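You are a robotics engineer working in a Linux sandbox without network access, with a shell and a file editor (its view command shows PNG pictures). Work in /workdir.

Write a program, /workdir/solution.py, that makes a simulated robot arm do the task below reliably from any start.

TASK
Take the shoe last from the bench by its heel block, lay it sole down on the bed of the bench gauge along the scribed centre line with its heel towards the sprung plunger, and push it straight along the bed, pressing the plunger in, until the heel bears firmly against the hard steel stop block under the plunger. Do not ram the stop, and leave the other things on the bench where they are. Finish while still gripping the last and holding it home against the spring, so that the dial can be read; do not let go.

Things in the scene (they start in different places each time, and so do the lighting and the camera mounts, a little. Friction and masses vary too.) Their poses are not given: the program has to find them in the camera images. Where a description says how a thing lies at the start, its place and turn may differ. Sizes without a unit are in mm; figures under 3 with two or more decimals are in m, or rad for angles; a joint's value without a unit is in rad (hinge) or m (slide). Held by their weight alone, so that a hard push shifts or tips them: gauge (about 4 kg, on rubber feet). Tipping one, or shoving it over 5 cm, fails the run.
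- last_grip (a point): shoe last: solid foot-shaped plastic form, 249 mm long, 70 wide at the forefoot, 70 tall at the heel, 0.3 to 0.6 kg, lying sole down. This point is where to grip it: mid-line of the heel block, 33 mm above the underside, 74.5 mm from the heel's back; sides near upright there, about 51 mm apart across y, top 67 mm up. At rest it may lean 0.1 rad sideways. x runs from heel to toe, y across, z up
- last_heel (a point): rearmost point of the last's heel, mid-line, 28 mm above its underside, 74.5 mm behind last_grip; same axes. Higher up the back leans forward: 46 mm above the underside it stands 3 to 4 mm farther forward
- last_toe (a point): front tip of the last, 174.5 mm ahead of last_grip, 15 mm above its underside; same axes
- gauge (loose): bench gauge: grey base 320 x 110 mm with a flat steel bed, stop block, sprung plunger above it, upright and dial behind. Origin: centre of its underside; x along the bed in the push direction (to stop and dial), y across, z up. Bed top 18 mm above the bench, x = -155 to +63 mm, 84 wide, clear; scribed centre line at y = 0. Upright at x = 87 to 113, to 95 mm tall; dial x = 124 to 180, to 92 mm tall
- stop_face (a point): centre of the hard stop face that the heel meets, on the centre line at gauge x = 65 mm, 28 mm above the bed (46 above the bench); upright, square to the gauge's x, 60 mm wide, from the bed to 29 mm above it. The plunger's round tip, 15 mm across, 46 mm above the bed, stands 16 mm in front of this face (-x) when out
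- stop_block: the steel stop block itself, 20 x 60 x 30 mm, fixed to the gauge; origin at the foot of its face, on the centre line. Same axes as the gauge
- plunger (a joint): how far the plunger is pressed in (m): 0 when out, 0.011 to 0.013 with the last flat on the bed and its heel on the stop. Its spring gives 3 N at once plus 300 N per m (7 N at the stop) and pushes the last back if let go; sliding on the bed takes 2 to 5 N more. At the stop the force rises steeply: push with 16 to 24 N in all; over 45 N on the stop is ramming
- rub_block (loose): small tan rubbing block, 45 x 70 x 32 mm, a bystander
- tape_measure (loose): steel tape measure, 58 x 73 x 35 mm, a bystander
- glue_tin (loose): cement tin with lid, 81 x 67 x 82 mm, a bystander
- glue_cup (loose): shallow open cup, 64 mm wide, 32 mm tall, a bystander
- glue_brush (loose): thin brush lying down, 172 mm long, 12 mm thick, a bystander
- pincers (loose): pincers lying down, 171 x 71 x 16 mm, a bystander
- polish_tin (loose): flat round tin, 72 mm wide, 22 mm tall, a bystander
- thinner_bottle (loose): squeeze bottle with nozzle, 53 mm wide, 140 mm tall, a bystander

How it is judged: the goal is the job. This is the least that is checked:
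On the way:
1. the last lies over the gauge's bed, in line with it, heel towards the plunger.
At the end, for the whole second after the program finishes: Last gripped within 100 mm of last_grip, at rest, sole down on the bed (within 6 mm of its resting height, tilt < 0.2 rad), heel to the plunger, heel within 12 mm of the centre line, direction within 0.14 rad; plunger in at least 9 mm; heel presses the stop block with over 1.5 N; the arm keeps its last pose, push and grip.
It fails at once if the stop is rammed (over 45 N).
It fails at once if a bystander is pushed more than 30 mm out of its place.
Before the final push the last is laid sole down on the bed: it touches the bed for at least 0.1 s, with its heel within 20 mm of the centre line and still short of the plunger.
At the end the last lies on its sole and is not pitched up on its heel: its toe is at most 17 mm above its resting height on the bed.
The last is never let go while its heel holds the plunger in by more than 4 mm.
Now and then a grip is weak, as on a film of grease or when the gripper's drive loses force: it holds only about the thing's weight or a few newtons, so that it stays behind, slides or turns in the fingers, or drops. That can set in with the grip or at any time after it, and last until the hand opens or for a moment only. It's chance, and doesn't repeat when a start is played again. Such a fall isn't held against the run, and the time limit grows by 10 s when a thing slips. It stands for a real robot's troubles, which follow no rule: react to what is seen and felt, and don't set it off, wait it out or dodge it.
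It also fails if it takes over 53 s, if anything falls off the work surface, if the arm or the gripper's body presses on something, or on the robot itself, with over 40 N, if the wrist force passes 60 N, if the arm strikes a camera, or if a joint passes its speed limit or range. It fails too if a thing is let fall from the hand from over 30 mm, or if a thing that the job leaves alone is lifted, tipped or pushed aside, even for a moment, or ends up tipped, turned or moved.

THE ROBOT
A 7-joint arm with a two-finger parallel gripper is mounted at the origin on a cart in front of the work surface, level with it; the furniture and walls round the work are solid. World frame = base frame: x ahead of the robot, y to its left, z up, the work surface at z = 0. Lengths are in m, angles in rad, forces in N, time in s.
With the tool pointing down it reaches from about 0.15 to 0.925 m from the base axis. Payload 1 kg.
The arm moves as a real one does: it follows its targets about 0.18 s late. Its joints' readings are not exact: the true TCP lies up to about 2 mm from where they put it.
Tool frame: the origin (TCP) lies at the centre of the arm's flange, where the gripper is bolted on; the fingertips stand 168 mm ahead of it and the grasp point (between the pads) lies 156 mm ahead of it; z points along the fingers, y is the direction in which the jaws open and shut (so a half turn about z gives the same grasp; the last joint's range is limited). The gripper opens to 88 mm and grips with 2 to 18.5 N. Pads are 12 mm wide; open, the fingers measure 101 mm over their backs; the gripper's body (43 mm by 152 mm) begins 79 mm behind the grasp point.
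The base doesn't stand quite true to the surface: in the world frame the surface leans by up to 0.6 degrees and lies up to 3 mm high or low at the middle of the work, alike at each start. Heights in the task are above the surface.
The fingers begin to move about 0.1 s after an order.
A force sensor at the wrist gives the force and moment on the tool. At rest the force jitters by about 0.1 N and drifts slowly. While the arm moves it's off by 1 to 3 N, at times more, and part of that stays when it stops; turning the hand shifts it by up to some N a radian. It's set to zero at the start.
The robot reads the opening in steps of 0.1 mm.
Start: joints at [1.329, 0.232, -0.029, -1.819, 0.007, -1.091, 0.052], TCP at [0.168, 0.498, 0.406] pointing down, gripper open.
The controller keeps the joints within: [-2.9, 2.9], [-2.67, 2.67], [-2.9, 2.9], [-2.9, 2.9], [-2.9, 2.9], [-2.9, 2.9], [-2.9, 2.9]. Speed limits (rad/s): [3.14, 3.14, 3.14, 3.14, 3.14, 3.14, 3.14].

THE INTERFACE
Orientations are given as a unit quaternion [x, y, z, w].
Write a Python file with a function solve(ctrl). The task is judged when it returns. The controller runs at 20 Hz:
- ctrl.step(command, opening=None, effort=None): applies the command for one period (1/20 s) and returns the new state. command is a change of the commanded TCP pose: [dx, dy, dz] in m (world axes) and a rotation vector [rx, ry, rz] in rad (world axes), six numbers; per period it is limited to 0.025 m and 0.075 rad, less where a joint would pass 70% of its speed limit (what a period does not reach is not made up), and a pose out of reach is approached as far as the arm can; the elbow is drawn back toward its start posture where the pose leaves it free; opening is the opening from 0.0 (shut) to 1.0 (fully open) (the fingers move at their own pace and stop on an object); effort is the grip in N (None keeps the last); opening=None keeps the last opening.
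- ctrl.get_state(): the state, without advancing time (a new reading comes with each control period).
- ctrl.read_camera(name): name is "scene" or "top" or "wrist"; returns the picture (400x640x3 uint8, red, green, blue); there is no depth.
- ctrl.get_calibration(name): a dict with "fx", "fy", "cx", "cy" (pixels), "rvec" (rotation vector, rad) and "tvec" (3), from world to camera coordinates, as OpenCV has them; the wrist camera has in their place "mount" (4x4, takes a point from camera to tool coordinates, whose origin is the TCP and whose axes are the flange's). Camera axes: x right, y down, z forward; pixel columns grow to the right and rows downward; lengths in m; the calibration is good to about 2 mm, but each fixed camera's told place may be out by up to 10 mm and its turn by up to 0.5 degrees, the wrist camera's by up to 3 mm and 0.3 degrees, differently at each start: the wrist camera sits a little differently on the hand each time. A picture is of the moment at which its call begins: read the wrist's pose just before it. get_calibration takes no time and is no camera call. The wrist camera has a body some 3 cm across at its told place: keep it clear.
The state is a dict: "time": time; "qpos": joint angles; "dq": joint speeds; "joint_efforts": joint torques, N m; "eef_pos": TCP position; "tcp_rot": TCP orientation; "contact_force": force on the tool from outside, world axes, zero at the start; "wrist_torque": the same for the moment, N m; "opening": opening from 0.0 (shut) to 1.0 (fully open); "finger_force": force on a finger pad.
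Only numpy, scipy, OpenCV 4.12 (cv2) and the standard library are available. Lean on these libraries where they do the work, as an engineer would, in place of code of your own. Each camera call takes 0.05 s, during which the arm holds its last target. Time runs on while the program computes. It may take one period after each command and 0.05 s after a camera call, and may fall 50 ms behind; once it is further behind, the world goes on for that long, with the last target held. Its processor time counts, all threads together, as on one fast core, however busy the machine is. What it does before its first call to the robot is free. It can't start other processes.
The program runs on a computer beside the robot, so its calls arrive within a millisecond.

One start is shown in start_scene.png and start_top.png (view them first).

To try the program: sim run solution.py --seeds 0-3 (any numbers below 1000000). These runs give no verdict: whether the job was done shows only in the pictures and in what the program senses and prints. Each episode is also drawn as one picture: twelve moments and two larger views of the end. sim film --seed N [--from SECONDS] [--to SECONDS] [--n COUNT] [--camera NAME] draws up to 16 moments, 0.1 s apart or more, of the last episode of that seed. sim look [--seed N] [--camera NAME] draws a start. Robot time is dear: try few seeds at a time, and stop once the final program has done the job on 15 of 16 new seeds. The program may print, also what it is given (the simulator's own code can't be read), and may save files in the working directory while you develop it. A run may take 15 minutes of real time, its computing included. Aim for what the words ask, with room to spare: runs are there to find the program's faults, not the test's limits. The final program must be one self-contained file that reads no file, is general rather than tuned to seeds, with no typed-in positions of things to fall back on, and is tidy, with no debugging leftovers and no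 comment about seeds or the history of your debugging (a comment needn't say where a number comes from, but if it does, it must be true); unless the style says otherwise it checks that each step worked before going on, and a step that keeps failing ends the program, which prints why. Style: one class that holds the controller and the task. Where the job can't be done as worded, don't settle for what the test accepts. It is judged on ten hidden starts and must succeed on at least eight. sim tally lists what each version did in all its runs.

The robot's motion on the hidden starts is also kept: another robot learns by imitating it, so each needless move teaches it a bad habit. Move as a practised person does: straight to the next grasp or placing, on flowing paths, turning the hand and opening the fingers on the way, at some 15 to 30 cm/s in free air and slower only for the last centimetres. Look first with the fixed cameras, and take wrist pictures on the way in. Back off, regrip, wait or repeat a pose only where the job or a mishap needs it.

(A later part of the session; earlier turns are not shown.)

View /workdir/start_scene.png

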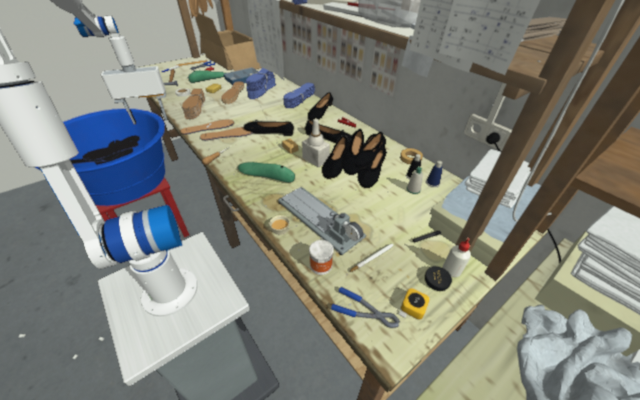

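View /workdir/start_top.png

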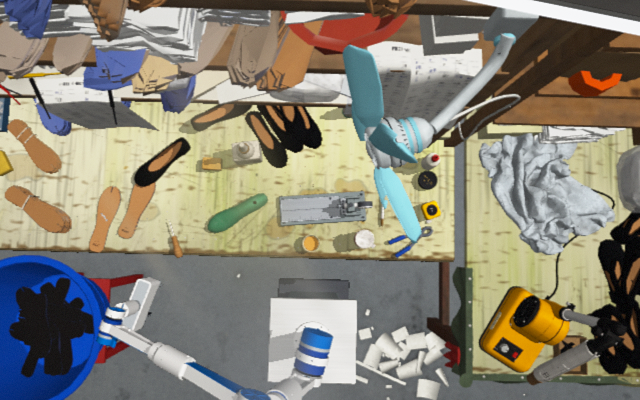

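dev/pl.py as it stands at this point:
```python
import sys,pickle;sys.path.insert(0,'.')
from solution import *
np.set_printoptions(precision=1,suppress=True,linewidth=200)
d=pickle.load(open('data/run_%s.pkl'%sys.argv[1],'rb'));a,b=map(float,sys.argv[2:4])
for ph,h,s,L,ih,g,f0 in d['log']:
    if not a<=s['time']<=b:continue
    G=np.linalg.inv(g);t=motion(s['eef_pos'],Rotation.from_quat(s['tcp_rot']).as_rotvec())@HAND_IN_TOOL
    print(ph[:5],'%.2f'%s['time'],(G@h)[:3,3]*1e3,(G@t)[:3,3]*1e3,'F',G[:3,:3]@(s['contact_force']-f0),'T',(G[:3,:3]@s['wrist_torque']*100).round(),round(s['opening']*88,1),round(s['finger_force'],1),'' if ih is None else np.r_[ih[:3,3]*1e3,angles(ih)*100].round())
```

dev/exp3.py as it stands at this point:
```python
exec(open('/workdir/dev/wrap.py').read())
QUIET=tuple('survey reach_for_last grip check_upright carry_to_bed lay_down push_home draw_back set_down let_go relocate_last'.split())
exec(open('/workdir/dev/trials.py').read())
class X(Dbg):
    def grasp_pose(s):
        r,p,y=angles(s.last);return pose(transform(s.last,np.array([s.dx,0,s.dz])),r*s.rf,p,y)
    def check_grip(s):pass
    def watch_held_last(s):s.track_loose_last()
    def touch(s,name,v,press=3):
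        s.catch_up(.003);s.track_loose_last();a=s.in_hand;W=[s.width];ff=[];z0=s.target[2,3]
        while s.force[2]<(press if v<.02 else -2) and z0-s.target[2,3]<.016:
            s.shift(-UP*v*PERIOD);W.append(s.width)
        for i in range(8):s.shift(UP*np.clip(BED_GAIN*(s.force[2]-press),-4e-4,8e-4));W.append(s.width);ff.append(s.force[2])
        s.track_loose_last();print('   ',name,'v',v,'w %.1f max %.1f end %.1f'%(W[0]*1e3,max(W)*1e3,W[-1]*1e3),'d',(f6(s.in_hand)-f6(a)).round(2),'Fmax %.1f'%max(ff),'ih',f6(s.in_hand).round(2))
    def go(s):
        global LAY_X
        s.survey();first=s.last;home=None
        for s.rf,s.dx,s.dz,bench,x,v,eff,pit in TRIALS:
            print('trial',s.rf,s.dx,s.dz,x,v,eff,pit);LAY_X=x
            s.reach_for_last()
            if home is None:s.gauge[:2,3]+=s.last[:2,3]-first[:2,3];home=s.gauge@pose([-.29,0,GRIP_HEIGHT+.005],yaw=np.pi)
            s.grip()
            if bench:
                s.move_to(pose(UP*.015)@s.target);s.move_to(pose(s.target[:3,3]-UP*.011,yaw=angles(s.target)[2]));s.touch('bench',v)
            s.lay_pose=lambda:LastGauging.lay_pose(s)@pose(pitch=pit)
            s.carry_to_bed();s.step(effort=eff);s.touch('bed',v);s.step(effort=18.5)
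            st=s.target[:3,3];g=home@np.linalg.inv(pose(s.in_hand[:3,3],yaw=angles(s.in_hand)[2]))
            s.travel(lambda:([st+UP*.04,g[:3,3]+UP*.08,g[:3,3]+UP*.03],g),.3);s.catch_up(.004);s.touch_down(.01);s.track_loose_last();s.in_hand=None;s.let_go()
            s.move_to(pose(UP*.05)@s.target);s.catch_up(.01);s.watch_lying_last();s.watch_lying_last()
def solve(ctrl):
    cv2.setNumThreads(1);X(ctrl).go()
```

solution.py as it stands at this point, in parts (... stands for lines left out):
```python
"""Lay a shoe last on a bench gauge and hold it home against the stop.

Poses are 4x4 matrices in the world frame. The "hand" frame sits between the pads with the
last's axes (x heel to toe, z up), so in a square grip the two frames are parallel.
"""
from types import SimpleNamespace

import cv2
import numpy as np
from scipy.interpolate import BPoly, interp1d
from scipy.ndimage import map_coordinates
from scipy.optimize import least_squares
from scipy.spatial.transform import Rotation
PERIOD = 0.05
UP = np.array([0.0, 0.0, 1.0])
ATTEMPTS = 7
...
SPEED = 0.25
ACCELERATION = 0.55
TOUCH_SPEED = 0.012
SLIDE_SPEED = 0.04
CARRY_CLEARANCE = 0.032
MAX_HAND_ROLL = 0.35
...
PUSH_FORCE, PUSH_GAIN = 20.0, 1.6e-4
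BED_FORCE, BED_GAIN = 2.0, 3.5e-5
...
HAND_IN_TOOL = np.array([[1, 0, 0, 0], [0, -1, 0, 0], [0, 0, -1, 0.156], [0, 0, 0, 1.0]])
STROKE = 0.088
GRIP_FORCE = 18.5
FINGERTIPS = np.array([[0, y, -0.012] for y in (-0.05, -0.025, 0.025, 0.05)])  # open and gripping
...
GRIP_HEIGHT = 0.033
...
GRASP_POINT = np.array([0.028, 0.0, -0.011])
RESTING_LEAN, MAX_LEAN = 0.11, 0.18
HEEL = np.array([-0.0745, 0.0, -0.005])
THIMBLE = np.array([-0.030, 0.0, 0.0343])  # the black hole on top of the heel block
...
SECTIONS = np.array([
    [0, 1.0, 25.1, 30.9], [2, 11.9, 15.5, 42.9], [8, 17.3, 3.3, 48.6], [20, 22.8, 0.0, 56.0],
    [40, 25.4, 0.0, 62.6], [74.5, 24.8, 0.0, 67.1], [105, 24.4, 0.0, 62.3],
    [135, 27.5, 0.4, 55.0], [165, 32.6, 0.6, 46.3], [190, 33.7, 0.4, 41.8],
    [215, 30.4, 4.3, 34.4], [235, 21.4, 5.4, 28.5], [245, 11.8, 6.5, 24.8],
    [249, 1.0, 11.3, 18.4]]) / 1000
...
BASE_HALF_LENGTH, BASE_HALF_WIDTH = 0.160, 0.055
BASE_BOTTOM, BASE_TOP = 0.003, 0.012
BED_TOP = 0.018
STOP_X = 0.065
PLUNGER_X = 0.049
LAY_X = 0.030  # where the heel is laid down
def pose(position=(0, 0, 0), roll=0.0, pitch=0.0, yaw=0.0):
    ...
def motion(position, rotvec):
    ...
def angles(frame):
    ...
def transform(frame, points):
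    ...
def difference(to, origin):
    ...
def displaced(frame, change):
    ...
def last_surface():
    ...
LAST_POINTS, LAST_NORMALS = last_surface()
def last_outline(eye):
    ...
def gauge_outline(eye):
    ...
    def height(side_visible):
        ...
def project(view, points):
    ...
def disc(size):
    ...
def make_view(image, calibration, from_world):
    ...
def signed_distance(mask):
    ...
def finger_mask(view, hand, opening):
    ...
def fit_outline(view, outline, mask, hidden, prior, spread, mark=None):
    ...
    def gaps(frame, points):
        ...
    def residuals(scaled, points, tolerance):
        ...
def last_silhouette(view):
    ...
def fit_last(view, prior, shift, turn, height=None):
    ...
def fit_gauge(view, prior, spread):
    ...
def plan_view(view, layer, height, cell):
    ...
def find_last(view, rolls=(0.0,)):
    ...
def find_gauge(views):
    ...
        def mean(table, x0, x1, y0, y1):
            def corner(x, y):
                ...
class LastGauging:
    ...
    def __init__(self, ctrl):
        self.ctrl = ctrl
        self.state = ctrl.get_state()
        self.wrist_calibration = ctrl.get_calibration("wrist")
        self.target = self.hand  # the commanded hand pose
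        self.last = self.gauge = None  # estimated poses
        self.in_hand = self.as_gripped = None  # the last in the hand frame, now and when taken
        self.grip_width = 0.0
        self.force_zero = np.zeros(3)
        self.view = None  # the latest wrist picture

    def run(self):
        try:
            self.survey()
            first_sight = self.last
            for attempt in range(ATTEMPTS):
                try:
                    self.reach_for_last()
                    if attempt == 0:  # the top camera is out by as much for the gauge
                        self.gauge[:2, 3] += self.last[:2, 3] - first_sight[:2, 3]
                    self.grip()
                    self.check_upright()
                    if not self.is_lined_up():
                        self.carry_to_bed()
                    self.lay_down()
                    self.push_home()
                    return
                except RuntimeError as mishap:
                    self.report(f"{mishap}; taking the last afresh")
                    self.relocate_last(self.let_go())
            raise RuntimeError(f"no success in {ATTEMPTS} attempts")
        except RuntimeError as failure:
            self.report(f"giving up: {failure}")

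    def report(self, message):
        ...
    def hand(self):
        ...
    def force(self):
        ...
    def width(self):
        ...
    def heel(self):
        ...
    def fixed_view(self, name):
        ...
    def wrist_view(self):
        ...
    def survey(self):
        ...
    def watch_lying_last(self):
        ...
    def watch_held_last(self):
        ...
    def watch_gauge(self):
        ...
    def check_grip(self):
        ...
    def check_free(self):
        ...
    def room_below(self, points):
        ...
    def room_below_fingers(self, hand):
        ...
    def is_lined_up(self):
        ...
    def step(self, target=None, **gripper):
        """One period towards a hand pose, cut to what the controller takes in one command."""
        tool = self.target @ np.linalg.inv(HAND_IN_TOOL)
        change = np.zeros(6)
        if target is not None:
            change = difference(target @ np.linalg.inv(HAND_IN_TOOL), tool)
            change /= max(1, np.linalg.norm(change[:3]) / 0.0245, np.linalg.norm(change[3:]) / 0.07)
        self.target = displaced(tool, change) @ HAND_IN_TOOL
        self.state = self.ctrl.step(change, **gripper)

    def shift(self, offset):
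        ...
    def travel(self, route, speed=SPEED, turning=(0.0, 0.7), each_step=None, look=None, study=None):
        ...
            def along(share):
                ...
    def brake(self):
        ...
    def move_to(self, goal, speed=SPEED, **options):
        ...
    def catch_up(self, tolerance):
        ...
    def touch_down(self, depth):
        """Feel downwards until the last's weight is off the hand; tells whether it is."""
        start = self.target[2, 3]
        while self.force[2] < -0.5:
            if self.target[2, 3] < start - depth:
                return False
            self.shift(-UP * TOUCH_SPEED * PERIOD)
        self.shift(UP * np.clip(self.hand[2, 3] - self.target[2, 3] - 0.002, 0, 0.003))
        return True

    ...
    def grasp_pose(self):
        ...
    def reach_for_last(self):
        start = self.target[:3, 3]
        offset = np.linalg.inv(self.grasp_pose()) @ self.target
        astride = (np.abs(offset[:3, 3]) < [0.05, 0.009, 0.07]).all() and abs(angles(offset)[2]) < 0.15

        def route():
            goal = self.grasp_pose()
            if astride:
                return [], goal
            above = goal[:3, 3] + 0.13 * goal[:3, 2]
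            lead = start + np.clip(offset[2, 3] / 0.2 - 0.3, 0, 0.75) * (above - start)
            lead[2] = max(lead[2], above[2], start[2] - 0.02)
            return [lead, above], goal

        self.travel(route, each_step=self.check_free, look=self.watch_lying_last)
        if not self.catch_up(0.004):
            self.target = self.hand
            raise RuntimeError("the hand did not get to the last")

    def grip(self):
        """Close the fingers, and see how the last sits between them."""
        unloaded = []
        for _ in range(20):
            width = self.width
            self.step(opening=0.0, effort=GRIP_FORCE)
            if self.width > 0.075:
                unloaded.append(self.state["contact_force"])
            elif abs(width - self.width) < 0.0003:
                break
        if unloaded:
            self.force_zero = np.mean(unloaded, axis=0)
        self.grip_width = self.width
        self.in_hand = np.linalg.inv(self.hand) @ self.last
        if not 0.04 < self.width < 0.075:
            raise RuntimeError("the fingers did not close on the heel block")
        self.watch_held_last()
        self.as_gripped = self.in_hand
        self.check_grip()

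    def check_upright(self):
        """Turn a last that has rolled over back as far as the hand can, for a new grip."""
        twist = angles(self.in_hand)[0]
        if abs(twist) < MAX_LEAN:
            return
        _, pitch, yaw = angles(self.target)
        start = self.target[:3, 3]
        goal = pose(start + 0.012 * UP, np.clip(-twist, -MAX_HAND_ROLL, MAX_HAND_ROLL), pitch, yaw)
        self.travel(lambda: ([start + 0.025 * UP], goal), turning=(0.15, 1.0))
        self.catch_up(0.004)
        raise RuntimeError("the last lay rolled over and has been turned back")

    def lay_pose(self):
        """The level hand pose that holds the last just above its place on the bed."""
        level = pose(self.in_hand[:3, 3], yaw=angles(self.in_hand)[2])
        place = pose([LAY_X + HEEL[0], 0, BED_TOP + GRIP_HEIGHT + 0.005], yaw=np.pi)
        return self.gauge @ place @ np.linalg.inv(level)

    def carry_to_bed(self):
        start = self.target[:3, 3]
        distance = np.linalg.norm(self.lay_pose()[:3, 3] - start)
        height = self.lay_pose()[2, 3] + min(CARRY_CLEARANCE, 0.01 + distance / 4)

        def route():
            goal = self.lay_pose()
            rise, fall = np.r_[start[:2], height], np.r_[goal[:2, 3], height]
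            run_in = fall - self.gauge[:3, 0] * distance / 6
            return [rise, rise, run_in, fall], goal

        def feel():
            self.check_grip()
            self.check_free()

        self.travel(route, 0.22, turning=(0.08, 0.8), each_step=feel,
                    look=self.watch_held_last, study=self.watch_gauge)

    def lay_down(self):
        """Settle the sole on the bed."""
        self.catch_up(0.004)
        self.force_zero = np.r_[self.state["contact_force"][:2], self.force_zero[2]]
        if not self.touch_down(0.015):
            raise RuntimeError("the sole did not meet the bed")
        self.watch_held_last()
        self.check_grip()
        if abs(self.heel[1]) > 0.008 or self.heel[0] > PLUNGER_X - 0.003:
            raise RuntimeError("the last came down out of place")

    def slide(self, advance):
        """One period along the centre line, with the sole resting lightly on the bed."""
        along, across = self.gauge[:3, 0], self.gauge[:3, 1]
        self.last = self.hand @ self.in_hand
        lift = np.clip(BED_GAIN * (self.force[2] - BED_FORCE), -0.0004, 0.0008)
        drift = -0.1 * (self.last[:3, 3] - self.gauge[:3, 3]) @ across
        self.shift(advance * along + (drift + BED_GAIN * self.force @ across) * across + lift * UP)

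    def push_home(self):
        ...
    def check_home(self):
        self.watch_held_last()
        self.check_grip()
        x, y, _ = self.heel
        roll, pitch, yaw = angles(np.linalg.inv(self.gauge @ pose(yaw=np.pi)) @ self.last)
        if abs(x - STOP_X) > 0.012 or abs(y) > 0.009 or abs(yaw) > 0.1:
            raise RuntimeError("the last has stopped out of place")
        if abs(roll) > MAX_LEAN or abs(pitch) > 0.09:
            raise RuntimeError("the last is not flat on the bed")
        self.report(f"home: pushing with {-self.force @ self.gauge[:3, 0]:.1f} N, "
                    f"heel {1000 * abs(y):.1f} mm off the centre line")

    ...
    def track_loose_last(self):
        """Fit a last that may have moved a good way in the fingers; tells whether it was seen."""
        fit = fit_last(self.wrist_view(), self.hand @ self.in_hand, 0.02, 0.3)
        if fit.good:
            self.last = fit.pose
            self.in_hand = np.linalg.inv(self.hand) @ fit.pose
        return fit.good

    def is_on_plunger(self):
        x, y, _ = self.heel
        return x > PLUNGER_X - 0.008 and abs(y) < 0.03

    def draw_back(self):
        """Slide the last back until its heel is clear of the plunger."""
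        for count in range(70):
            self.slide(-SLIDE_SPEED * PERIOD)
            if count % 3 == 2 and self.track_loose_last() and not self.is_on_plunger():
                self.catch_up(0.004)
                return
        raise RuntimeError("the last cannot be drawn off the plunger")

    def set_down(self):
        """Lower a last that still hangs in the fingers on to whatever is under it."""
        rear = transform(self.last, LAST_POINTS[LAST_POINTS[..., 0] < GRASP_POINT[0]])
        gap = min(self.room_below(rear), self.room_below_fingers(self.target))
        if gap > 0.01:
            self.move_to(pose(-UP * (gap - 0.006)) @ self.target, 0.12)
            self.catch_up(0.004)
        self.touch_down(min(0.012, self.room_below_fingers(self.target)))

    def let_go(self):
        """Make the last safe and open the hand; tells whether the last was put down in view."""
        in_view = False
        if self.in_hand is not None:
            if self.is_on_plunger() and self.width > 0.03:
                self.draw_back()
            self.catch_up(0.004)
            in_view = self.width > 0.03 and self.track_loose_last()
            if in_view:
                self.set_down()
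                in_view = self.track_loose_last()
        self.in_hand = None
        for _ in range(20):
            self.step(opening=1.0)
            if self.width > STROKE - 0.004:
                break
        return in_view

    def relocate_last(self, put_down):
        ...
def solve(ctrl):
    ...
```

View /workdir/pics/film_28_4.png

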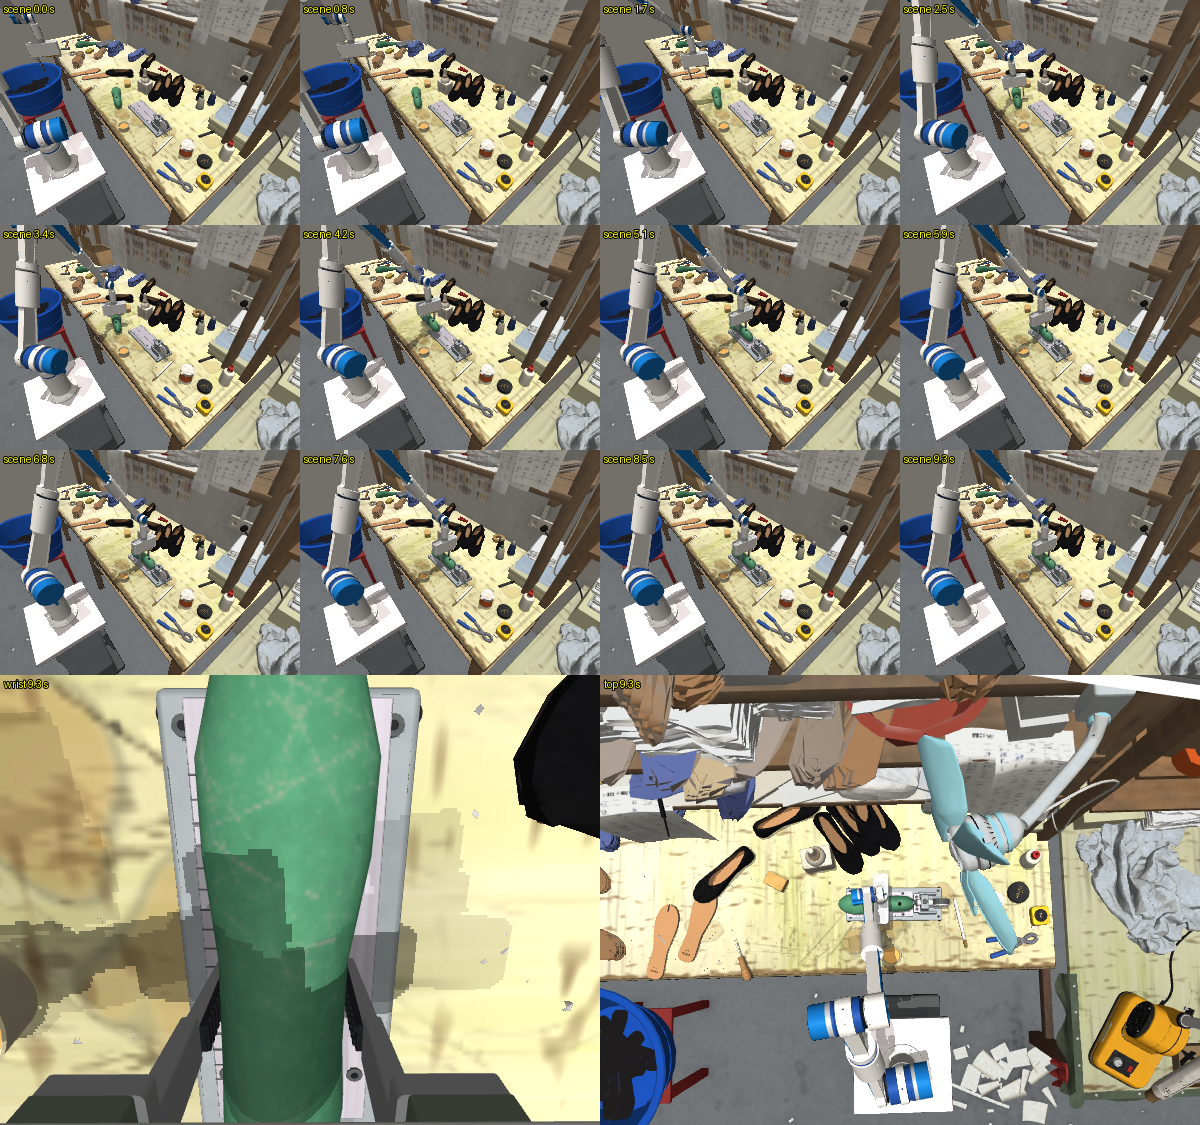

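```bash
cd /workdir; python3 - <<'E'
s=open('solution.py').read()
def rep(a,b):
    global s
    assert s.count(a)==1,a
    s=s.replace(a,b)
rep('''        while self.force[2] < -0.5:
            if self.target[2, 3] < start - depth:
                return False
            self.shift(-UP * TOUCH_SPEED * PERIOD)
        self.shift(UP * np.clip(self.hand[2, 3] - self.target[2, 3] - 0.002, 0, 0.003))
''','''        while self.force[2] < BED_FORCE:
            if self.target[2, 3] < start - depth:
                return False
            self.shift(-UP * TOUCH_SPEED * PERIOD * (1 if self.force[2] < -1 else 0.3))
        self.shift(UP * np.clip(self.hand[2, 3] - self.target[2, 3] - 0.0015, 0, 0.003))
''')
rep('''study=self.watch_gauge)

''','''study=self.watch_gauge)
        self.catch_up(0.004)
        self.force_zero[:2] = np.mean(self.recent_forces, axis=0)[:2]

''')
rep('''        self.catch_up(0.004)
        self.force_zero = np.r_[self.state["contact_force"][:2], self.force_zero[2]]
''','')
rep('''            raise RuntimeError("the sole did not meet the bed")
        self.watch_held_last()
''','''            raise RuntimeError("the sole did not meet the bed")
        self.watch_held_last()
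        self.watch_gauge()
''')
rep("from types import","from collections import deque\nfrom types import")
rep("        self.view = None  #","        self.recent_forces = deque(maxlen=3)\n        self.view = None  #")
rep("        self.state = self.ctrl.step(change, **gripper)\n","        self.state = self.ctrl.step(change, **gripper)\n        self.recent_forces.append(self.state[\"contact_force\"])\n")
rep('''        unloaded = []
        for _ in range(20):''','''        for _ in range(20):''')
rep('''                unloaded.append(self.state["contact_force"])
''','''                self.force_zero = np.mean(self.recent_forces, axis=0)
''')
rep('''        if unloaded:
            self.force_zero = np.mean(unloaded, axis=0)
''','')
rep('''    def slide(self, advance):
        """One period along the centre line, with the sole resting lightly on the bed."""''','''    def slide(self, advance, press=BED_FORCE):
        """One period along the centre line, with the hand pressing lightly towards the bed."""''')
rep("BED_GAIN * (self.force[2] - BED_FORCE), -0.0004","BED_GAIN * (self.force[2] - press), -0.0004")
a=s.index("    def is_on_plunger");b=s.index("    def set_down")
s=s[:a]+'''    def draw_back(self):
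        """Slide the last off the plunger; a grip too weak for more must at least leave it out."""
        for count in range(45):
            self.slide(-SLIDE_SPEED * PERIOD, press=-1.0)
            if count % 3 == 2 and self.track_loose_last():
                if self.heel[0] < PLUNGER_X + (-0.005 if count < 20 else 0.003):
                    return
        raise RuntimeError("the last cannot be drawn off the plunger")

'''+s[b:]
rep('''            if self.is_on_plunger() and self.width > 0.03:
''','''            x, y, _ = self.heel
            if x > PLUNGER_X - 0.008 and abs(y) < 0.03 and self.width > 0.03:
''')
open('solution.py','w').write(s)
E
cat > dev/fault.py <<'E'
exec(open('/workdir/dev/wrap.py').read())
exec(open('/workdir/dev/faults.py').read())
ST=dict(i=0,on=None,t0=None,ph=None)
def HOOK(s,k):
    t=s.state['time']
    if s.ph!=ST['ph']:ST['ph']=s.ph;ST['t0']=t
    if ST['on'] is not None:
        if k.get('opening')==1.0 or t>ST['on']:ST['on']=None;k=dict(k,effort=18.5)
        return k
    if ST['i']<len(FAULTS):
        ph,cond,eff,dur=FAULTS[ST['i']]
        if s.ph==ph and cond(s,t-ST['t0']):
            ST['i']+=1;ST['on']=t+dur;print('  ** fault',ph,eff,dur,'at %.2f'%t,(s.heel*1e3).round());k=dict(k,effort=eff)
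    return k
_cg=Dbg.check_grip
def cg(s):
    s.state=dict(s.state,finger_force=18.5);_cg(s)
Dbg.check_grip=cg
E
cat > dev/faults.py <<'E'
FAULTS=[('carry_to_bed',lambda s,t:t>.6,2,99),('carry_to_bed',lambda s,t:s.heel[0]>-.12,2,99),('push_home',lambda s,t:t>.1,2,99),('push_home',lambda s,t:s.heel[0]>.062,3,99),('push_home',lambda s,t:-s.force@s.gauge[:3,0]>18,2,.3)]
E
sim run dev/fault.py --seeds 7,8
```

```text
seed 7: ran (39.23 s, 0.33 s of it while the program computed)
  peaks (forces smoothed over 0.04 s; joint_speed as a share of its limit): {'wrist_N': 19.7, 'joint_speed': 0.45}
  printed:
      log 30993
       2.57 reach_for_last heel [-240.   -33.    32.6] rpy [-0.121  0.011  0.344] ih None F [-0.6 -1.   0.1] w 88.1
       2.97 grip           heel [-244.5  -29.1   34.7] rpy [-0.121  0.023  0.347] ih [-29.48   0.81  11.91  -0.12   0.02   0.  ] F [ 0.1 -0.2  1.5] w 50.5
      ** fault carry_to_bed 2 99 at 3.57 [-221.  -23.   76.]
       3.92 carry_to_bed   heel [-177.7  -19.3   96.1] rpy [-0.119  0.25   0.27 ] ih [-26.47   1.32  11.51  -0.12   0.25   0.01] F [ 1.3 -0.3 -2.6] w 50.2
    3.9 s: the last has slipped in the fingers; taking the last afresh
       4.77 set_down       heel [-136.8  -17.9  105.1] rpy [-0.12   0.331  0.183] ih [-26.6    1.5   12.24  -0.12   0.33   0.01] F [-0.3 -0.3  3.2] w 50.2
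       5.17 let_go         heel [-143.4  -15.6   57. ] rpy [-0.122  0.151  0.201] ih None F [0.3 0.  0.1] w 84.9
       5.17 relocate_last  heel [-145.7  -17.6   61.3] rpy [-0.124  0.184  0.197] ih None F [0.3 0.  0.1] w 84.9
       5.97 reach_for_last heel [-144.8  -19.3   63.1] rpy [-0.126  0.195  0.188] ih None F [ 0.2 -0.2 -0.4] w 88.1
       6.42 grip           heel [-144.9  -19.1   63.5] rpy [-0.125  0.198  0.192] ih [-26.91   0.41  10.69  -0.13   0.     0.  ] F [ 0.1 -0.3  0.4] w 50.9
      ** fault carry_to_bed 2 99 at 7.02 [-115.  -13.   95.]
       7.57 carry_to_bed   heel [-30.   -5.6  99.3] rpy [-0.123  0.32   0.042] ih [-24.75   0.7    4.78  -0.12   0.29   0.03] F [ 0.6  0.6 -2.3] w 49.9
    7.6 s: the last has slipped in the fingers; taking the last afresh
       8.22 set_down       heel [-0.6 -2.  88.5] rpy [-0.123  0.248  0.024] ih [-24.2    0.58   1.92  -0.12   0.24   0.03] F [0.7 0.3 3.2] w 50.2
       8.62 let_go         heel [ 4.8 -1.1 51.3] rpy [-0.127  0.022  0.013] ih None F [0.4 0.2 0.4] w 84.9
       8.62 relocate_last  heel [ 4.3  5.1 49.6] rpy [-0.125  0.015  0.04 ] ih None F [0.4 0.2 0.4] w 84.9
       9.12 reach_for_last heel [ 3.6  0.9 51. ] rpy [-0.125  0.026  0.022] ih None F [ 0.3  0.3 -0.3] w 88.1
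       9.52 grip           heel [ 3.2  0.9 55. ] rpy [-0.125  0.045  0.022] ih [-27.6    1.1   13.86  -0.12   0.05  -0.01] F [ 0.2 -0.2  0.8] w 50.6
      10.22 carry_to_bed   heel [12.4 -0.3 66.9] rpy [-0.121  0.066  0.011] ih [-27.61   1.28  14.28  -0.12   0.07  -0.01] F [-0.3 -0.4 -2.9] w 50.6
      10.52 lay_down       heel [31.1  2.2 53.3] rpy [-0.126  0.031  0.001] ih [-27.99   0.97  13.62  -0.12   0.03  -0.  ] F [ 0.2 -1.5  6.2] w 50.6
      ** fault push_home 2 99 at 10.67 [31.  2. 53.]
      12.02 push_home      heel [57.7 -0.8 50.9] rpy [-0.124  0.023 -0.004] ih [-16.93   1.55  13.08  -0.12   0.02  -0.01] F [-3.9 -0.9  0. ] w 50.6
    12.0 s: the last has slipped in the fingers; taking the last afresh
      12.82 draw_back      heel [40.   0.3 52.9] rpy [-0.124  0.035 -0.007] ih [-9.95  1.58 13.9  -0.12  0.04 -0.01] F [ 0.6  0.2 -0.2] w 50.9
      13.32 set_down       heel [36.6  0.4 53.5] rpy [-0.122  0.039 -0.006] ih [-9.96  1.56 14.26 -0.12  0.04 -0.01] F [ 1.3 -0.5  2.7] w 50.9
      13.72 let_go         heel [31.5  0.6 54.1] rpy [-0.121  0.038 -0.005] ih None F [ 0.2 -0.2 -0.1] w 85.0
      13.72 relocate_last  heel [29.   7.5 50.2] rpy [-0.119  0.01   0.021] ih None F [ 0.2 -0.2 -0.1] w 85.0
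      14.22 reach_for_last heel [31.   2.6 50.9] rpy [-0.119  0.019  0.002] ih None F [-0.2 -0.7  0.4] w 88.1
      14.62 grip           heel [29.8  3.6 54.6] rpy [-0.119  0.038  0.003] ih [-28.71   1.35  13.39  -0.12   0.04  -0.01] F [ 0.  -0.  -0.3] w 50.5
      15.07 carry_to_bed   heel [30.6  2.8 56.2] rpy [-0.118  0.049  0.   ] ih [-29.31   1.3   13.17  -0.12   0.05  -0.01] F [-0.1  0.1 -2.9] w 50.5
      15.37 lay_down       heel [30.5  1.4 53.1] rpy [-0.121  0.029  0.001] ih [-29.39   1.16  12.7   -0.12   0.03  -0.01] F [ 0.2 -1.6  7. ] w 50.5
      ** fault push_home 3 99 at 16.82 [63. -0. 54.]
      17.37 push_home      heel [66.7 -2.2 52.5] rpy [-0.117  0.033 -0.004] ih [-14.97   1.77  12.19  -0.12   0.04  -0.02] F [-5.6 -0.9  0.5] w 50.3
    17.4 s: the last has slipped in the fingers; taking the last afresh
      18.57 draw_back      heel [41.  -0.5 55.1] rpy [-0.131  0.048 -0.033] ih [-8.12  2.38 13.   -0.13  0.05 -0.04] F [ 0.3 -0.5 -0.9] w 50.6
      19.32 set_down       heel [36.  -0.7 56.1] rpy [-0.13   0.054 -0.032] ih [-6.75  2.21 13.81 -0.13  0.05 -0.04] F [ 1.2 -0.6  3.1] w 50.6
      19.72 let_go         heel [32.6 -1.1 54.8] rpy [-0.132  0.044 -0.03 ] ih None F [-0.1 -0.3  0.1] w 85.0
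      19.72 relocate_last  heel [35.2  9.4 52.6] rpy [-0.128  0.032  0.012] ih None F [-0.1 -0.3  0.1] w 85.0
      20.17 reach_for_last heel [33.7 14.8 52.2] rpy [-0.127  0.026  0.034] ih None F [-0.6  0.7  0.7] w 88.1
      20.57 grip           heel [34.3 11.1 51. ] rpy [-0.128  0.016  0.013] ih [-28.36   1.04  10.98  -0.13   0.02  -0.01] F [ 0.4 -0.1 -0.4] w 50.9
      21.12 carry_to_bed   heel [29.4  6.1 60.2] rpy [-0.13   0.025  0.   ] ih [-27.66   1.2   10.71  -0.13   0.03  -0.02] F [-0.  -0.1 -3.3] w 50.9
      21.57 lay_down       heel [29.3  1.8 50.4] rpy [-0.13   0.015  0.004] ih [-27.3    1.16  10.68  -0.13   0.02  -0.01] F [-0.2 -1.4  5.4] w 50.9
      ** fault push_home 2 0.3 at 23.57 [66. -0. 51.]
      23.82 push_home      heel [78.9 -0.7 52.7] rpy [-0.125  0.028  0.001] ih [-25.69   1.25  11.58  -0.13   0.03  -0.02] F [-4.  -1.1 -0.5] w 51.4
    23.8 s: the last is not where the fingers held it; taking the last afresh
      24.82 draw_back      heel [41.1  0.9 46.7] rpy [-0.136  0.004 -0.009] ih [-4.44  1.15  6.92 -0.14  0.   -0.03] F [0.7 0.1 0.5] w 51.0
      25.52 set_down       heel [36.1  0.7 47.7] rpy [-0.137  0.006 -0.009] ih [-2.91  1.01  7.65 -0.14  0.01 -0.03] F [ 0.9 -0.5  2.6] w 51.0
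      25.92 let_go         heel [32.6 -0.  46.9] rpy [-0.139  0.    -0.01 ] ih None F [ 0.1 -0.   0.1] w 85.3
      25.92 relocate_last  heel [30.8  1.7 48.3] rpy [-0.14   0.004 -0.004] ih None F [ 0.1 -0.   0.1] w 85.3
      26.42 reach_for_last heel [28.5  1.6 48.8] rpy [-0.14   0.003 -0.005] ih None F [-0.3 -0.2  0.1] w 88.1
      26.82 grip           heel [27.5  0.3 52. ] rpy [-0.14   0.026 -0.006] ih [-25.9    0.82  12.68  -0.14   0.03   0.  ] F [-0.1 -0.1  0.1] w 50.5
      27.17 lay_down       heel [27.1  0.2 52.3] rpy [-0.14   0.026 -0.005] ih [-25.7    0.91  13.1   -0.14   0.03   0.  ] F [-0.3 -0.8  3.2] w 50.5
      34.67 push_home      heel [135.5   1.1  52.2] rpy [-0.137  0.03   0.006] ih [-24.16   0.95  13.65  -0.14   0.04  -0.  ] F [-15.3  -0.3   2.2] w 50.5
    34.7 s: the push did not come up to force; taking the last afresh
      37.67 draw_back      heel [67.7  0.1 53.9] rpy [-0.141  0.039 -0.005] ih [-25.66   0.88  13.9   -0.14   0.04   0.  ] F [ 1.  -0.2  0.9] w 50.5
      37.67 let_go         heel [67.7  0.1 53.9] rpy [-0.141  0.039 -0.005] ih [-25.66   0.88  13.9   -0.14   0.04   0.  ] F [ 1.  -0.2  0.9] w 50.5
    37.7 s: giving up: the last cannot be drawn off the plunger
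seed 8: ran (39.3 s, 0.35 s of it while the program computed)
  peaks (forces smoothed over 0.04 s; joint_speed as a share of its limit): {'wrist_N': 20.77, 'joint_speed': 0.38}
  printed:
      log 59061
       2.81 reach_for_last heel [-202.5   12.8   31.5] rpy [-0.119  0.008 -0.417] ih None F [ 0.5  0.7 -0.2] w 88.1
       3.21 grip           heel [-202.7   14.4   35.3] rpy [-0.119  0.028 -0.417] ih [-27.67   1.08  13.19  -0.12   0.03   0.  ] F [-0.1 -0.7  3.7] w 50.5
      ** fault carry_to_bed 2 99 at 3.81 [-175.   12.   76.]
       4.16 carry_to_bed   heel [-131.8   12.    88.9] rpy [-0.117  0.243 -0.256] ih [-27.13   0.87   4.46  -0.12   0.24   0.02] F [-0.2  0.8 -0.3] w 38.3
    4.2 s: the grip has given way; taking the last afresh
       4.46 set_down       heel [-93.3  11.5  57.3] rpy [-0.125  0.134 -0.183] ih [-25.24   0.92 -22.5   -0.12   0.14  -0.01] F [1.1 0.4 3.9] w 38.0
       4.96 let_go         heel [-93.4  11.3  56.4] rpy [-0.125  0.127 -0.181] ih None F [0.1 0.6 0.2] w 86.6
       4.96 relocate_last  heel [-103.1    2.7   62.8] rpy [-0.14   0.178 -0.252] ih None F [0.1 0.6 0.2] w 86.6
       5.91 reach_for_last heel [-106.9   -1.4   71.5] rpy [-0.145  0.244 -0.272] ih None F [-0.1  0.3  0.8] w 88.1
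       6.31 grip           heel [-107.    -1.1   73.6] rpy [-0.144  0.25  -0.268] ih [-28.49   0.79  12.38  -0.14   0.01   0.  ] F [-0.7  0.  -0.4] w 51.3
      ** fault carry_to_bed 2 99 at 6.31 [-107.   -1.   74.]
       6.86 carry_to_bed   heel [-100.1   -1.4   62.1] rpy [-0.137  0.159 -0.24 ] ih [-26.46   1.17  -7.16  -0.14  -0.08   0.02] F [-0.5  0.  -1.2] w 45.6
    6.9 s: the last has slipped in the fingers; taking the last afresh
       7.16 set_down       heel [-74.5  -1.4  60. ] rpy [-0.136  0.134 -0.207] ih [-23.18   1.27 -20.92  -0.14  -0.05   0.  ] F [ 0.7 -0.9  6.3] w 44.2
       7.61 let_go         heel [-74.   -0.3  59.4] rpy [-0.135  0.13  -0.199] ih None F [-0.1  0.2 -0. ] w 86.2
       7.61 relocate_last  heel [-96.1  11.1  82.3] rpy [-0.076  0.371  0.053] ih None F [-0.1  0.2 -0. ] w 86.2
       9.01 reach_for_last heel [-78.4   9.4  65.7] rpy [-0.089  0.187  0.009] ih None F [ 0.4  0.9 -0.3] w 88.1
       9.41 grip           heel [-78.8   9.2  68.4] rpy [-0.089  0.201  0.01 ] ih [-31.22   0.8   13.43  -0.09   0.01   0.  ] F [-1.2  0.8  0.8] w 50.2
      10.61 carry_to_bed   heel [24.8  0.7 67.4] rpy [-0.09   0.029 -0.009] ih [-30.4    0.82  14.04  -0.09   0.02   0.  ] F [-0.2  0.3 -3.6] w 50.2
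      10.86 lay_down       heel [29.1 -2.1 55.2] rpy [-0.09   0.049 -0.012] ih [-30.46   1.01  14.39  -0.09   0.05  -0.  ] F [ 0.3 -2.   7.7] w 50.2
      ** fault push_home 2 99 at 11.01 [29. -2. 55.]
      12.36 push_home      heel [56.  -3.1 53.6] rpy [-0.088  0.038 -0.035] ih [-18.33   1.74  15.04  -0.09   0.04  -0.02] F [-3.2 -0.8 -0.2] w 50.1
    12.4 s: the last has slipped in the fingers; taking the last afresh
      13.16 draw_back      heel [40.6 -2.6 55.9] rpy [-0.096  0.054 -0.044] ih [-13.21   1.97  15.82  -0.1    0.05  -0.03] F [ 1.1  0.7 -0.3] w 50.3
      13.86 set_down       heel [36.7 -2.8 54.5] rpy [-0.097  0.045 -0.043] ih [-12.9    1.98  15.07  -0.1    0.04  -0.03] F [ 1.  -0.4  3.1] w 50.3
      14.26 let_go         heel [32.4 -2.5 54.2] rpy [-0.101  0.042 -0.042] ih None F [ 0.3  0.2 -0.5] w 84.9
      14.26 relocate_last  heel [31.3  7.4 50.6] rpy [-0.098  0.017 -0.002] ih None F [ 0.3  0.2 -0.5] w 84.9
      14.71 reach_for_last heel [31.6 12.7 50.3] rpy [-0.098  0.015  0.021] ih None F [ 0.3  0.2 -0.8] w 88.1
      15.11 grip           heel [32.6  8.5 48.7] rpy [-0.098  0.008 -0.005] ih [-30.44   1.3   10.24  -0.1    0.    -0.01] F [ 0.6  0.2 -1.6] w 50.9
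      15.71 carry_to_bed   heel [29.2  6.8 61.6] rpy [-0.103  0.026 -0.005] ih [-29.98   1.43  11.23  -0.1    0.02  -0.01] F [ 0.4  0.  -3.5] w 50.9
      16.21 lay_down       heel [29.2  1.4 49.2] rpy [-0.1    0.011 -0.001] ih [-30.59   1.3   10.72  -0.1    0.01  -0.01] F [-0.4 -2.   7.4] w 50.9
      ** fault push_home 3 99 at 17.66 [63. -1. 48.]
      18.21 push_home      heel [66.  -1.6 48. ] rpy [-0.093  0.012 -0.   ] ih [-15.27   1.34  10.85  -0.1    0.01  -0.01] F [-5.2 -1.8  0.3] w 50.7
    18.2 s: the last has slipped in the fingers; taking the last afresh
      19.21 draw_back      heel [41.4 -1.8 54.8] rpy [-0.102  0.044 -0.045] ih [-4.54  1.23 13.4  -0.1   0.04 -0.05] F [ 0.2 -0.4 -2.1] w 51.0
      19.81 set_down       heel [38.  -2.7 52.4] rpy [-0.102  0.029 -0.048] ih [-4.69  1.47 12.3  -0.1   0.02 -0.06] F [ 0.4 -1.4  4.2] w 51.0
      20.21 let_go         heel [33.6 -1.5 50.9] rpy [-0.103  0.019 -0.04 ] ih None F [-0.1 -0.2  0.2] w 85.1
      20.21 relocate_last  heel [33.6  3.8 50.1] rpy [-0.102  0.013 -0.018] ih None F [-0.1 -0.2  0.2] w 85.1
      20.71 reach_for_last heel [34.   0.3 51. ] rpy [-0.102  0.022 -0.033] ih None F [-0.3 -0.1  0.2] w 88.1
      21.11 grip           heel [35.5  1.1 49.8] rpy [-0.102  0.014 -0.03 ] ih [-31.52   1.07  10.83  -0.1    0.01  -0.  ] F [ 0.2 -0.1 -0.1] w 50.5
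      21.61 lay_down       heel [36.   1.2 49.7] rpy [-0.103  0.014 -0.031] ih [-32.1    1.09  10.89  -0.1    0.01  -0.  ] F [-0.5 -1.3  3.2] w 50.5
      ** fault push_home 2 0.3 at 23.26 [66. -2. 49.]
      23.36 push_home      heel [59.2 -3.2 50.3] rpy [-0.098  0.023 -0.026] ih [-17.29   1.8   11.22  -0.1    0.02  -0.01] F [-3.1  0.1 -0.5] w 50.5
    23.4 s: the last has slipped in the fingers; taking the last afresh
      24.16 draw_back      heel [41.9 -0.8 55.2] rpy [-0.11   0.052 -0.035] ih [-8.77  1.98 12.03 -0.11  0.05 -0.  ] F [ 0.7 -0.2 -3.4] w 50.2
      24.76 set_down       heel [38.4 -1.2 54.8] rpy [-0.111  0.05  -0.035] ih [-9.19  2.06 11.98 -0.11  0.05 -0.  ] F [-0.2 -2.7  9.5] w 50.2
      25.16 let_go         heel [33.3 -0.2 53.2] rpy [-0.114  0.034 -0.033] ih None F [ 0.1  0.1 -0.1] w 85.0
      25.16 relocate_last  heel [33.7  8.  48.4] rpy [-0.113  0.004 -0.001] ih None F [ 0.1  0.1 -0.1] w 85.0
      25.66 reach_for_last heel [33.4  8.8 48.5] rpy [-0.112  0.006  0.002] ih None F [ 0.   0.5 -0.3] w 88.1
      26.06 grip           heel [34.4  9.6 46.8] rpy [-0.112 -0.004  0.002] ih [-32.04   1.29   9.69  -0.11  -0.01  -0.01] F [ 0.3 -0.1 -0.4] w 50.9
      26.66 carry_to_bed   heel [31.5  7.  58.8] rpy [-0.115  0.004 -0.003] ih [-31.9    1.31   9.86  -0.11   0.    -0.01] F [-0.1  0.2 -4. ] w 50.9
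      27.26 lay_down       heel [29.6  1.1 46.2] rpy [-0.114 -0.008 -0.001] ih [-33.31   1.27   9.54  -0.11  -0.01  -0.01] F [-0.5 -1.4  5.7] w 50.9
      34.76 push_home      heel [139.3   0.8  46.7] rpy [-0.108 -0.001  0.005] ih [-31.02   1.51  10.38  -0.12   0.01  -0.01] F [-15.2   0.3   2.2] w 50.9
    34.8 s: the push did not come up to force; taking the last afresh
      37.76 draw_back      heel [70.1  1.  47.1] rpy [-0.115  0.    -0.002] ih [-32.74   1.4    9.89  -0.11  -0.    -0.01] F [1.1 0.1 0.1] w 50.9
      37.76 let_go         heel [70.1  1.  47.1] rpy [-0.115  0.    -0.002] ih [-32.74   1.4    9.89  -0.11  -0.    -0.01] F [1.1 0.1 0.1] w 50.9
    37.8 s: giving up: the last cannot be drawn off the plunger
seed 7 drawn, picture: /workdir/pics/film_30_7.png
seed 8 drawn, picture: /workdir/pics/film_30_8.png
2 run
```

View /workdir/pics/film_30_8.png

```bash
cd /workdir; python3 dev/pl.py 59061 27.2 31 | cut -c1-150 | awk 'NR%2'; echo;python3 dev/pl.py 59061 22.4 23.5 | cut -c1-150; sim film --seed 8 --from 26 --to 35 --n 12 --camera top
```

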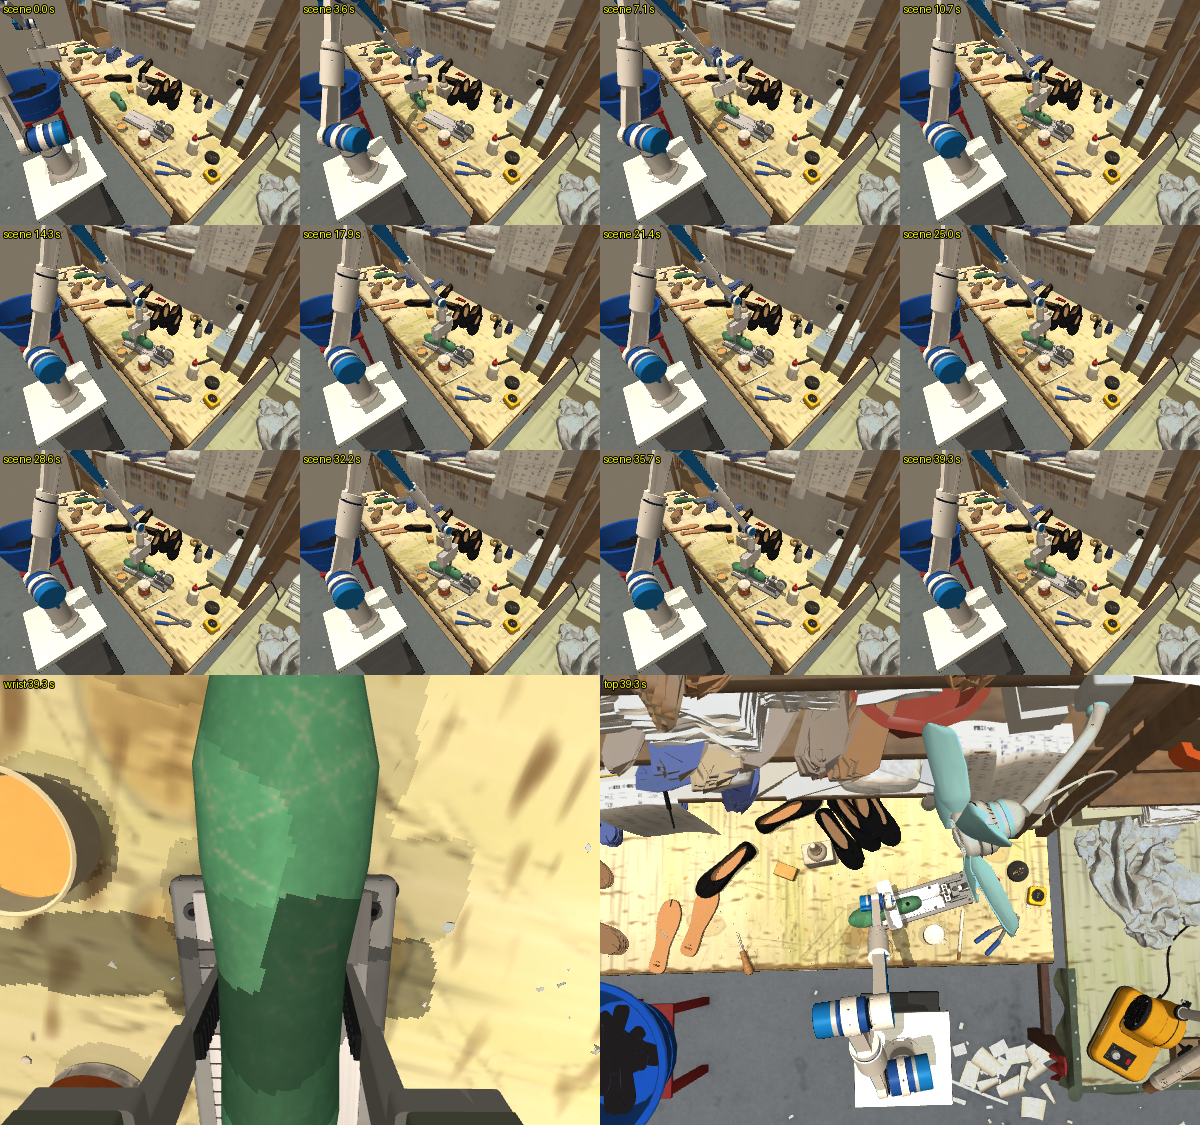

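```text
lay_d 27.21 [-76.9   1.   39.7] [-78.3   1.7  42.3] F [ 0.  -0.4  2.6] T [-14.   7.   3.] 50.9 18.4 [-32.   1.  10. -11.   0.  -1.]
push_ 27.36 [-76.3   0.8  40.9] [-78.    2.   42.1] F [-0.4 -1.3  6.2] T [-31.   9.   3.] 50.9 18.4 [-33.   1.  10. -11.  -1.  -1.]
push_ 27.46 [-73.8   0.5  41.2] [-78.    2.   42.1] F [-0.5 -1.2  5.9] T [-29.  10.   2.] 50.9 18.4 [-33.   1.  10. -11.  -1.  -1.]
push_ 27.61 [-69.8   0.3  41.4] [-76.9   2.2  42.1] F [-1.3  0.3  4. ] T [ 3. 25.  3.] 50.9 18.4 [-33.   1.  10. -11.  -1.  -1.]
push_ 27.71 [-65.8   0.   41.6] [-74.6   1.9  42.1] F [-1.2  0.   2.9] T [ 4. 23.  3.] 50.9 18.4 [-33.   1.  10. -11.  -1.  -1.]
push_ 27.86 [-61.8  -0.1  41.6] [-69.2   1.4  42.1] F [-1.1  0.1  4.3] T [ 2. 24.  3.] 50.9 18.4 [-33.   1.   9. -11.  -2.  -1.]
push_ 27.96 [-57.8  -0.2  41.8] [-66.    1.2  42.1] F [-1.5 -0.   4.3] T [ 4. 27.  2.] 50.9 18.4 [-33.   1.   9. -11.  -2.  -1.]
push_ 28.11 [-53.8  -0.2  42. ] [-60.2   0.6  42.1] F [-1.   0.   3.8] T [ 3. 23.  3.] 50.9 18.4 [-33.   1.   9. -11.  -1.  -1.]
push_ 28.21 [-49.8  -0.   42.1] [-57.2   0.3  42. ] F [-1.   0.3  4. ] T [ 3. 26.  2.] 50.9 18.4 [-33.   1.   9. -11.  -1.  -1.]
push_ 28.36 [-45.8   0.1  42.2] [-52.6   0.2  42. ] F [-4.3 -0.1  4.4] T [ 0. 80.  3.] 50.9 18.4 [-33.   1.   9. -11.  -2.  -1.]
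push_ 28.46 [-41.8   0.3  42.3] [-50.6   0.2  42. ] F [-5.1 -0.2  3.6] T [-4. 92. -0.] 50.9 18.4 [-33.   1.   9. -11.  -2.  -1.]
push_ 28.61 [-37.8   0.5  42.4] [-46.1   0.1  42. ] F [-6.3 -0.1  3.7] T [ -5. 113.  -3.] 50.9 18.4 [-33.   1.  10. -11.  -0.  -1.]
push_ 28.71 [-33.8   0.7  42.6] [-43.7   0.1  42. ] F [-7.5 -0.6  3.9] T [-10. 129.  -4.] 50.9 18.5 [-33.   1.  10. -11.  -0.  -1.]
push_ 28.86 [-29.8   0.8  42.7] [-40.6   0.1  41.9] F [-11.4  -1.2   6.2] T [-23. 203.  -8.] 50.9 18.5 [-33.   1.  10. -11.  -0.  -1.]
push_ 28.96 [-27.2   0.9  43. ] [-40.5   0.1  41.9] F [-14.4  -2.2   8. ] T [-39. 253. -24.] 50.9 18.6 [-33.   1.  10. -11.  -0.  -1.]
push_ 29.11 [-25.7   0.9  43.5] [-40.3   0.1  41.9] F [-18.   -2.8   8.6] T [-46. 318. -37.] 50.9 18.7 [-31.   2.  11. -11.   1.  -1.]
push_ 29.21 [-25.1   0.9  43.9] [-40.    0.1  41.9] F [-17.9  -2.7   7. ] T [-40. 311. -42.] 50.9 18.7 [-31.   2.  11. -11.   1.  -1.]
push_ 29.36 [-24.    1.   44.2] [-37.9   0.3  41.9] F [-14.8  -1.2   2.9] T [-18. 258. -29.] 50.9 18.6 [-31.   2.  11. -11.   2.  -1.]
push_ 29.46 [-22.4   1.   44.2] [-37.1   0.3  42. ] F [-15.   -0.9   2.3] T [-11. 266. -26.] 50.9 18.6 [-31.   2.  11. -11.   2.  -1.]
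push_ 29.61 [-20.8   1.1  44.2] [-35.2   0.4  42. ] F [-14.2  -0.7   1.5] T [ -9. 251. -20.] 50.9 18.5 [-31.   2.  11. -11.   1.  -1.]
push_ 29.71 [-18.9   1.2  44.2] [-34.    0.4  42. ] F [-15.   -0.6   1.8] T [ -7. 261. -19.] 50.9 18.5 [-31.   2.  11. -11.   1.  -1.]
push_ 29.86 [-17.3   1.3  44.2] [-31.8   0.5  42. ] F [-13.9  -0.9   1.8] T [-10. 251. -15.] 50.9 18.5 [-31.   2.  10. -11.   1.  -1.]
push_ 29.96 [-15.4   1.3  44.2] [-30.6   0.6  42. ] F [-15.   -0.7   1.9] T [-10. 263. -15.] 50.9 18.5 [-31.   2.  10. -11.   1.  -1.]
push_ 30.11 [-13.8   1.3  44.2] [-28.4   0.7  42. ] F [-14.5  -0.6   2. ] T [-10. 252. -11.] 50.9 18.5 [-32.   1.  10. -11.   1.  -1.]
push_ 30.21 [-12.1   1.3  44.2] [-27.1   0.7  41.9] F [-14.9  -0.5   2. ] T [ -8. 262. -10.] 50.9 18.5 [-32.   1.  10. -11.   1.  -1.]
push_ 30.36 [-10.5   1.3  44.2] [-24.9   0.8  41.9] F [-14.3  -0.5   1.7] T [ -8. 253.  -7.] 50.9 18.4 [-31.   1.  11. -11.   1.  -1.]
push_ 30.46 [-8.7  1.3 44.1] [-23.7   0.8  41.9] F [-15.1  -0.2   1.8] T [ -5. 262.  -6.] 50.9 18.4 [-31.   1.  11. -11.   1.  -1.]
push_ 30.61 [-7.1  1.3 44.1] [-21.5   0.9  41.9] F [-14.3  -0.    1.5] T [ -5. 252.  -5.] 50.9 18.4 [-31.   1.  10. -11.   0.  -1.]
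push_ 30.71 [-5.3  1.3 44.1] [-20.3   0.9  41.9] F [-15.    0.2   1.4] T [ -1. 263.  -3.] 50.9 18.4 [-31.   1.  10. -11.   0.  -1.]
push_ 30.86 [-3.7  1.3 44. ] [-18.1   0.9  41.9] F [-14.6  -0.1   1.6] T [ -3. 253.  -3.] 50.9 18.4 [-31.   1.  10. -11.   0.  -1.]
push_ 30.96 [-2.   1.2 44. ] [-16.8   0.9  41.9] F [-15.1  -0.    1.9] T [ -2. 263.  -2.] 50.9 18.4 [-31.   1.  10. -11.   0.  -1.]

push_ 22.46 [-46.1   0.7  42.4] [-53.1   2.3  42.5] F [-4.   0.9  4.1] T [15. 72.  3.] 50.5 19.3 [-32.   1.  11. -10.   1.  -0.]
push_ 22.51 [-44.1   0.7  42.5] [-52.7   2.1  42.5] F [-5.2  1.1  5.6] T [15. 87.  3.] 50.5 19.3 [-32.   1.  11. -10.   1.  -0.]
push_ 22.56 [-42.1   0.8  42.6] [-52.    1.9  42.5] F [-5.7  0.9  5.7] T [15. 95.  5.] 50.5 19.3 [-32.   1.  11. -10.   1.  -0.]
push_ 22.61 [-40.1   0.8  42.8] [-50.8   1.7  42.5] F [-5.6  1.   4.9] T [12. 98.  5.] 50.5 19.3 [-32.   1.  11. -10.   1.  -0.]
push_ 22.71 [-38.1   0.8  42.9] [-48.1   1.4  42.5] F [-6.4  0.9  4.4] T [ 13. 110.   7.] 50.5 19.3 [-32.   1.  11. -10.   1.  -0.]
push_ 22.76 [-36.1   0.9  43. ] [-47.1   1.3  42.5] F [-6.4  0.6  4.7] T [ 12. 117.   7.] 50.5 19.3 [-32.   1.  11. -10.   1.  -0.]
push_ 22.81 [-34.1   1.   43.1] [-45.9   1.3  42.5] F [-6.7  0.5  4.6] T [ 10. 122.   7.] 50.5 19.3 [-32.   1.  11. -10.   1.  -0.]
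push_ 22.86 [-32.1   1.1  43.1] [-44.6   1.2  42.5] F [-7.4  0.6  4.3] T [  8. 129.   6.] 50.5 19.2 [-32.   1.  11. -10.   1.  -0.]
push_ 22.96 [-30.1   1.2  43.2] [-41.9   1.2  42.4] F [-8.1  0.4  4.6] T [  6. 141.   5.] 50.5 19.2 [-32.   1.  11. -10.   2.  -0.]
push_ 23.01 [-28.1   1.3  43.3] [-41.4   1.2  42.4] F [-11.3  -0.    5.9] T [  1. 194.   1.] 50.5 19.1 [-32.   1.  11. -10.   2.  -0.]
push_ 23.06 [-26.8   1.3  43.5] [-41.3   1.2  42.4] F [-13.   -0.9   6.9] T [ -8. 221.  -5.] 50.5 19.0 [-32.   1.  11. -10.   2.  -0.]
push_ 23.11 [-25.6   1.4  43.6] [-41.3   1.2  42.4] F [-14.8  -1.2   8. ] T [-16. 255. -12.] 50.5 19.0 [-32.   1.  11. -10.   2.  -0.]
push_ 23.21 [-24.8   1.4  43.8] [-41.1   1.3  42.3] F [-17.5  -1.7   9. ] T [-25. 302. -23.] 50.5 18.8 [-32.   1.  11. -10.   2.  -0.]
push_ 23.26 [-24.4   1.4  44.1] [-41.1   1.2  42.3] F [-18.2  -1.7   8.9] T [-25. 317. -28.] 50.5 18.7 [-32.   1.  11. -10.   2.  -0.]
push_ 23.31 [-24.1   1.4  44.3] [-36.    1.   42.4] F [-3.5  0.1 -0.2] T [ 0. 63. -0.] 50.6 2.0 [-32.   1.  11. -10.   2.  -0.]
push_ 23.36 [-23.3   1.5  44.2] [-32.6   0.3  42.3] F [-3.1  0.1 -0.5] T [ 5. 60.  3.] 50.5 2.0 [-32.   1.  11. -10.   2.  -0.]
draw_ 23.46 [-25.3   1.6  44.3] [-29.1  -0.1  42.5] F [-3.2 -0.5 -0.7] T [-9. 60.  3.] 50.6 2.0 [-17.   2.  11. -10.   2.  -1.]
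picture: /workdir/pics/part_2_8.png
```

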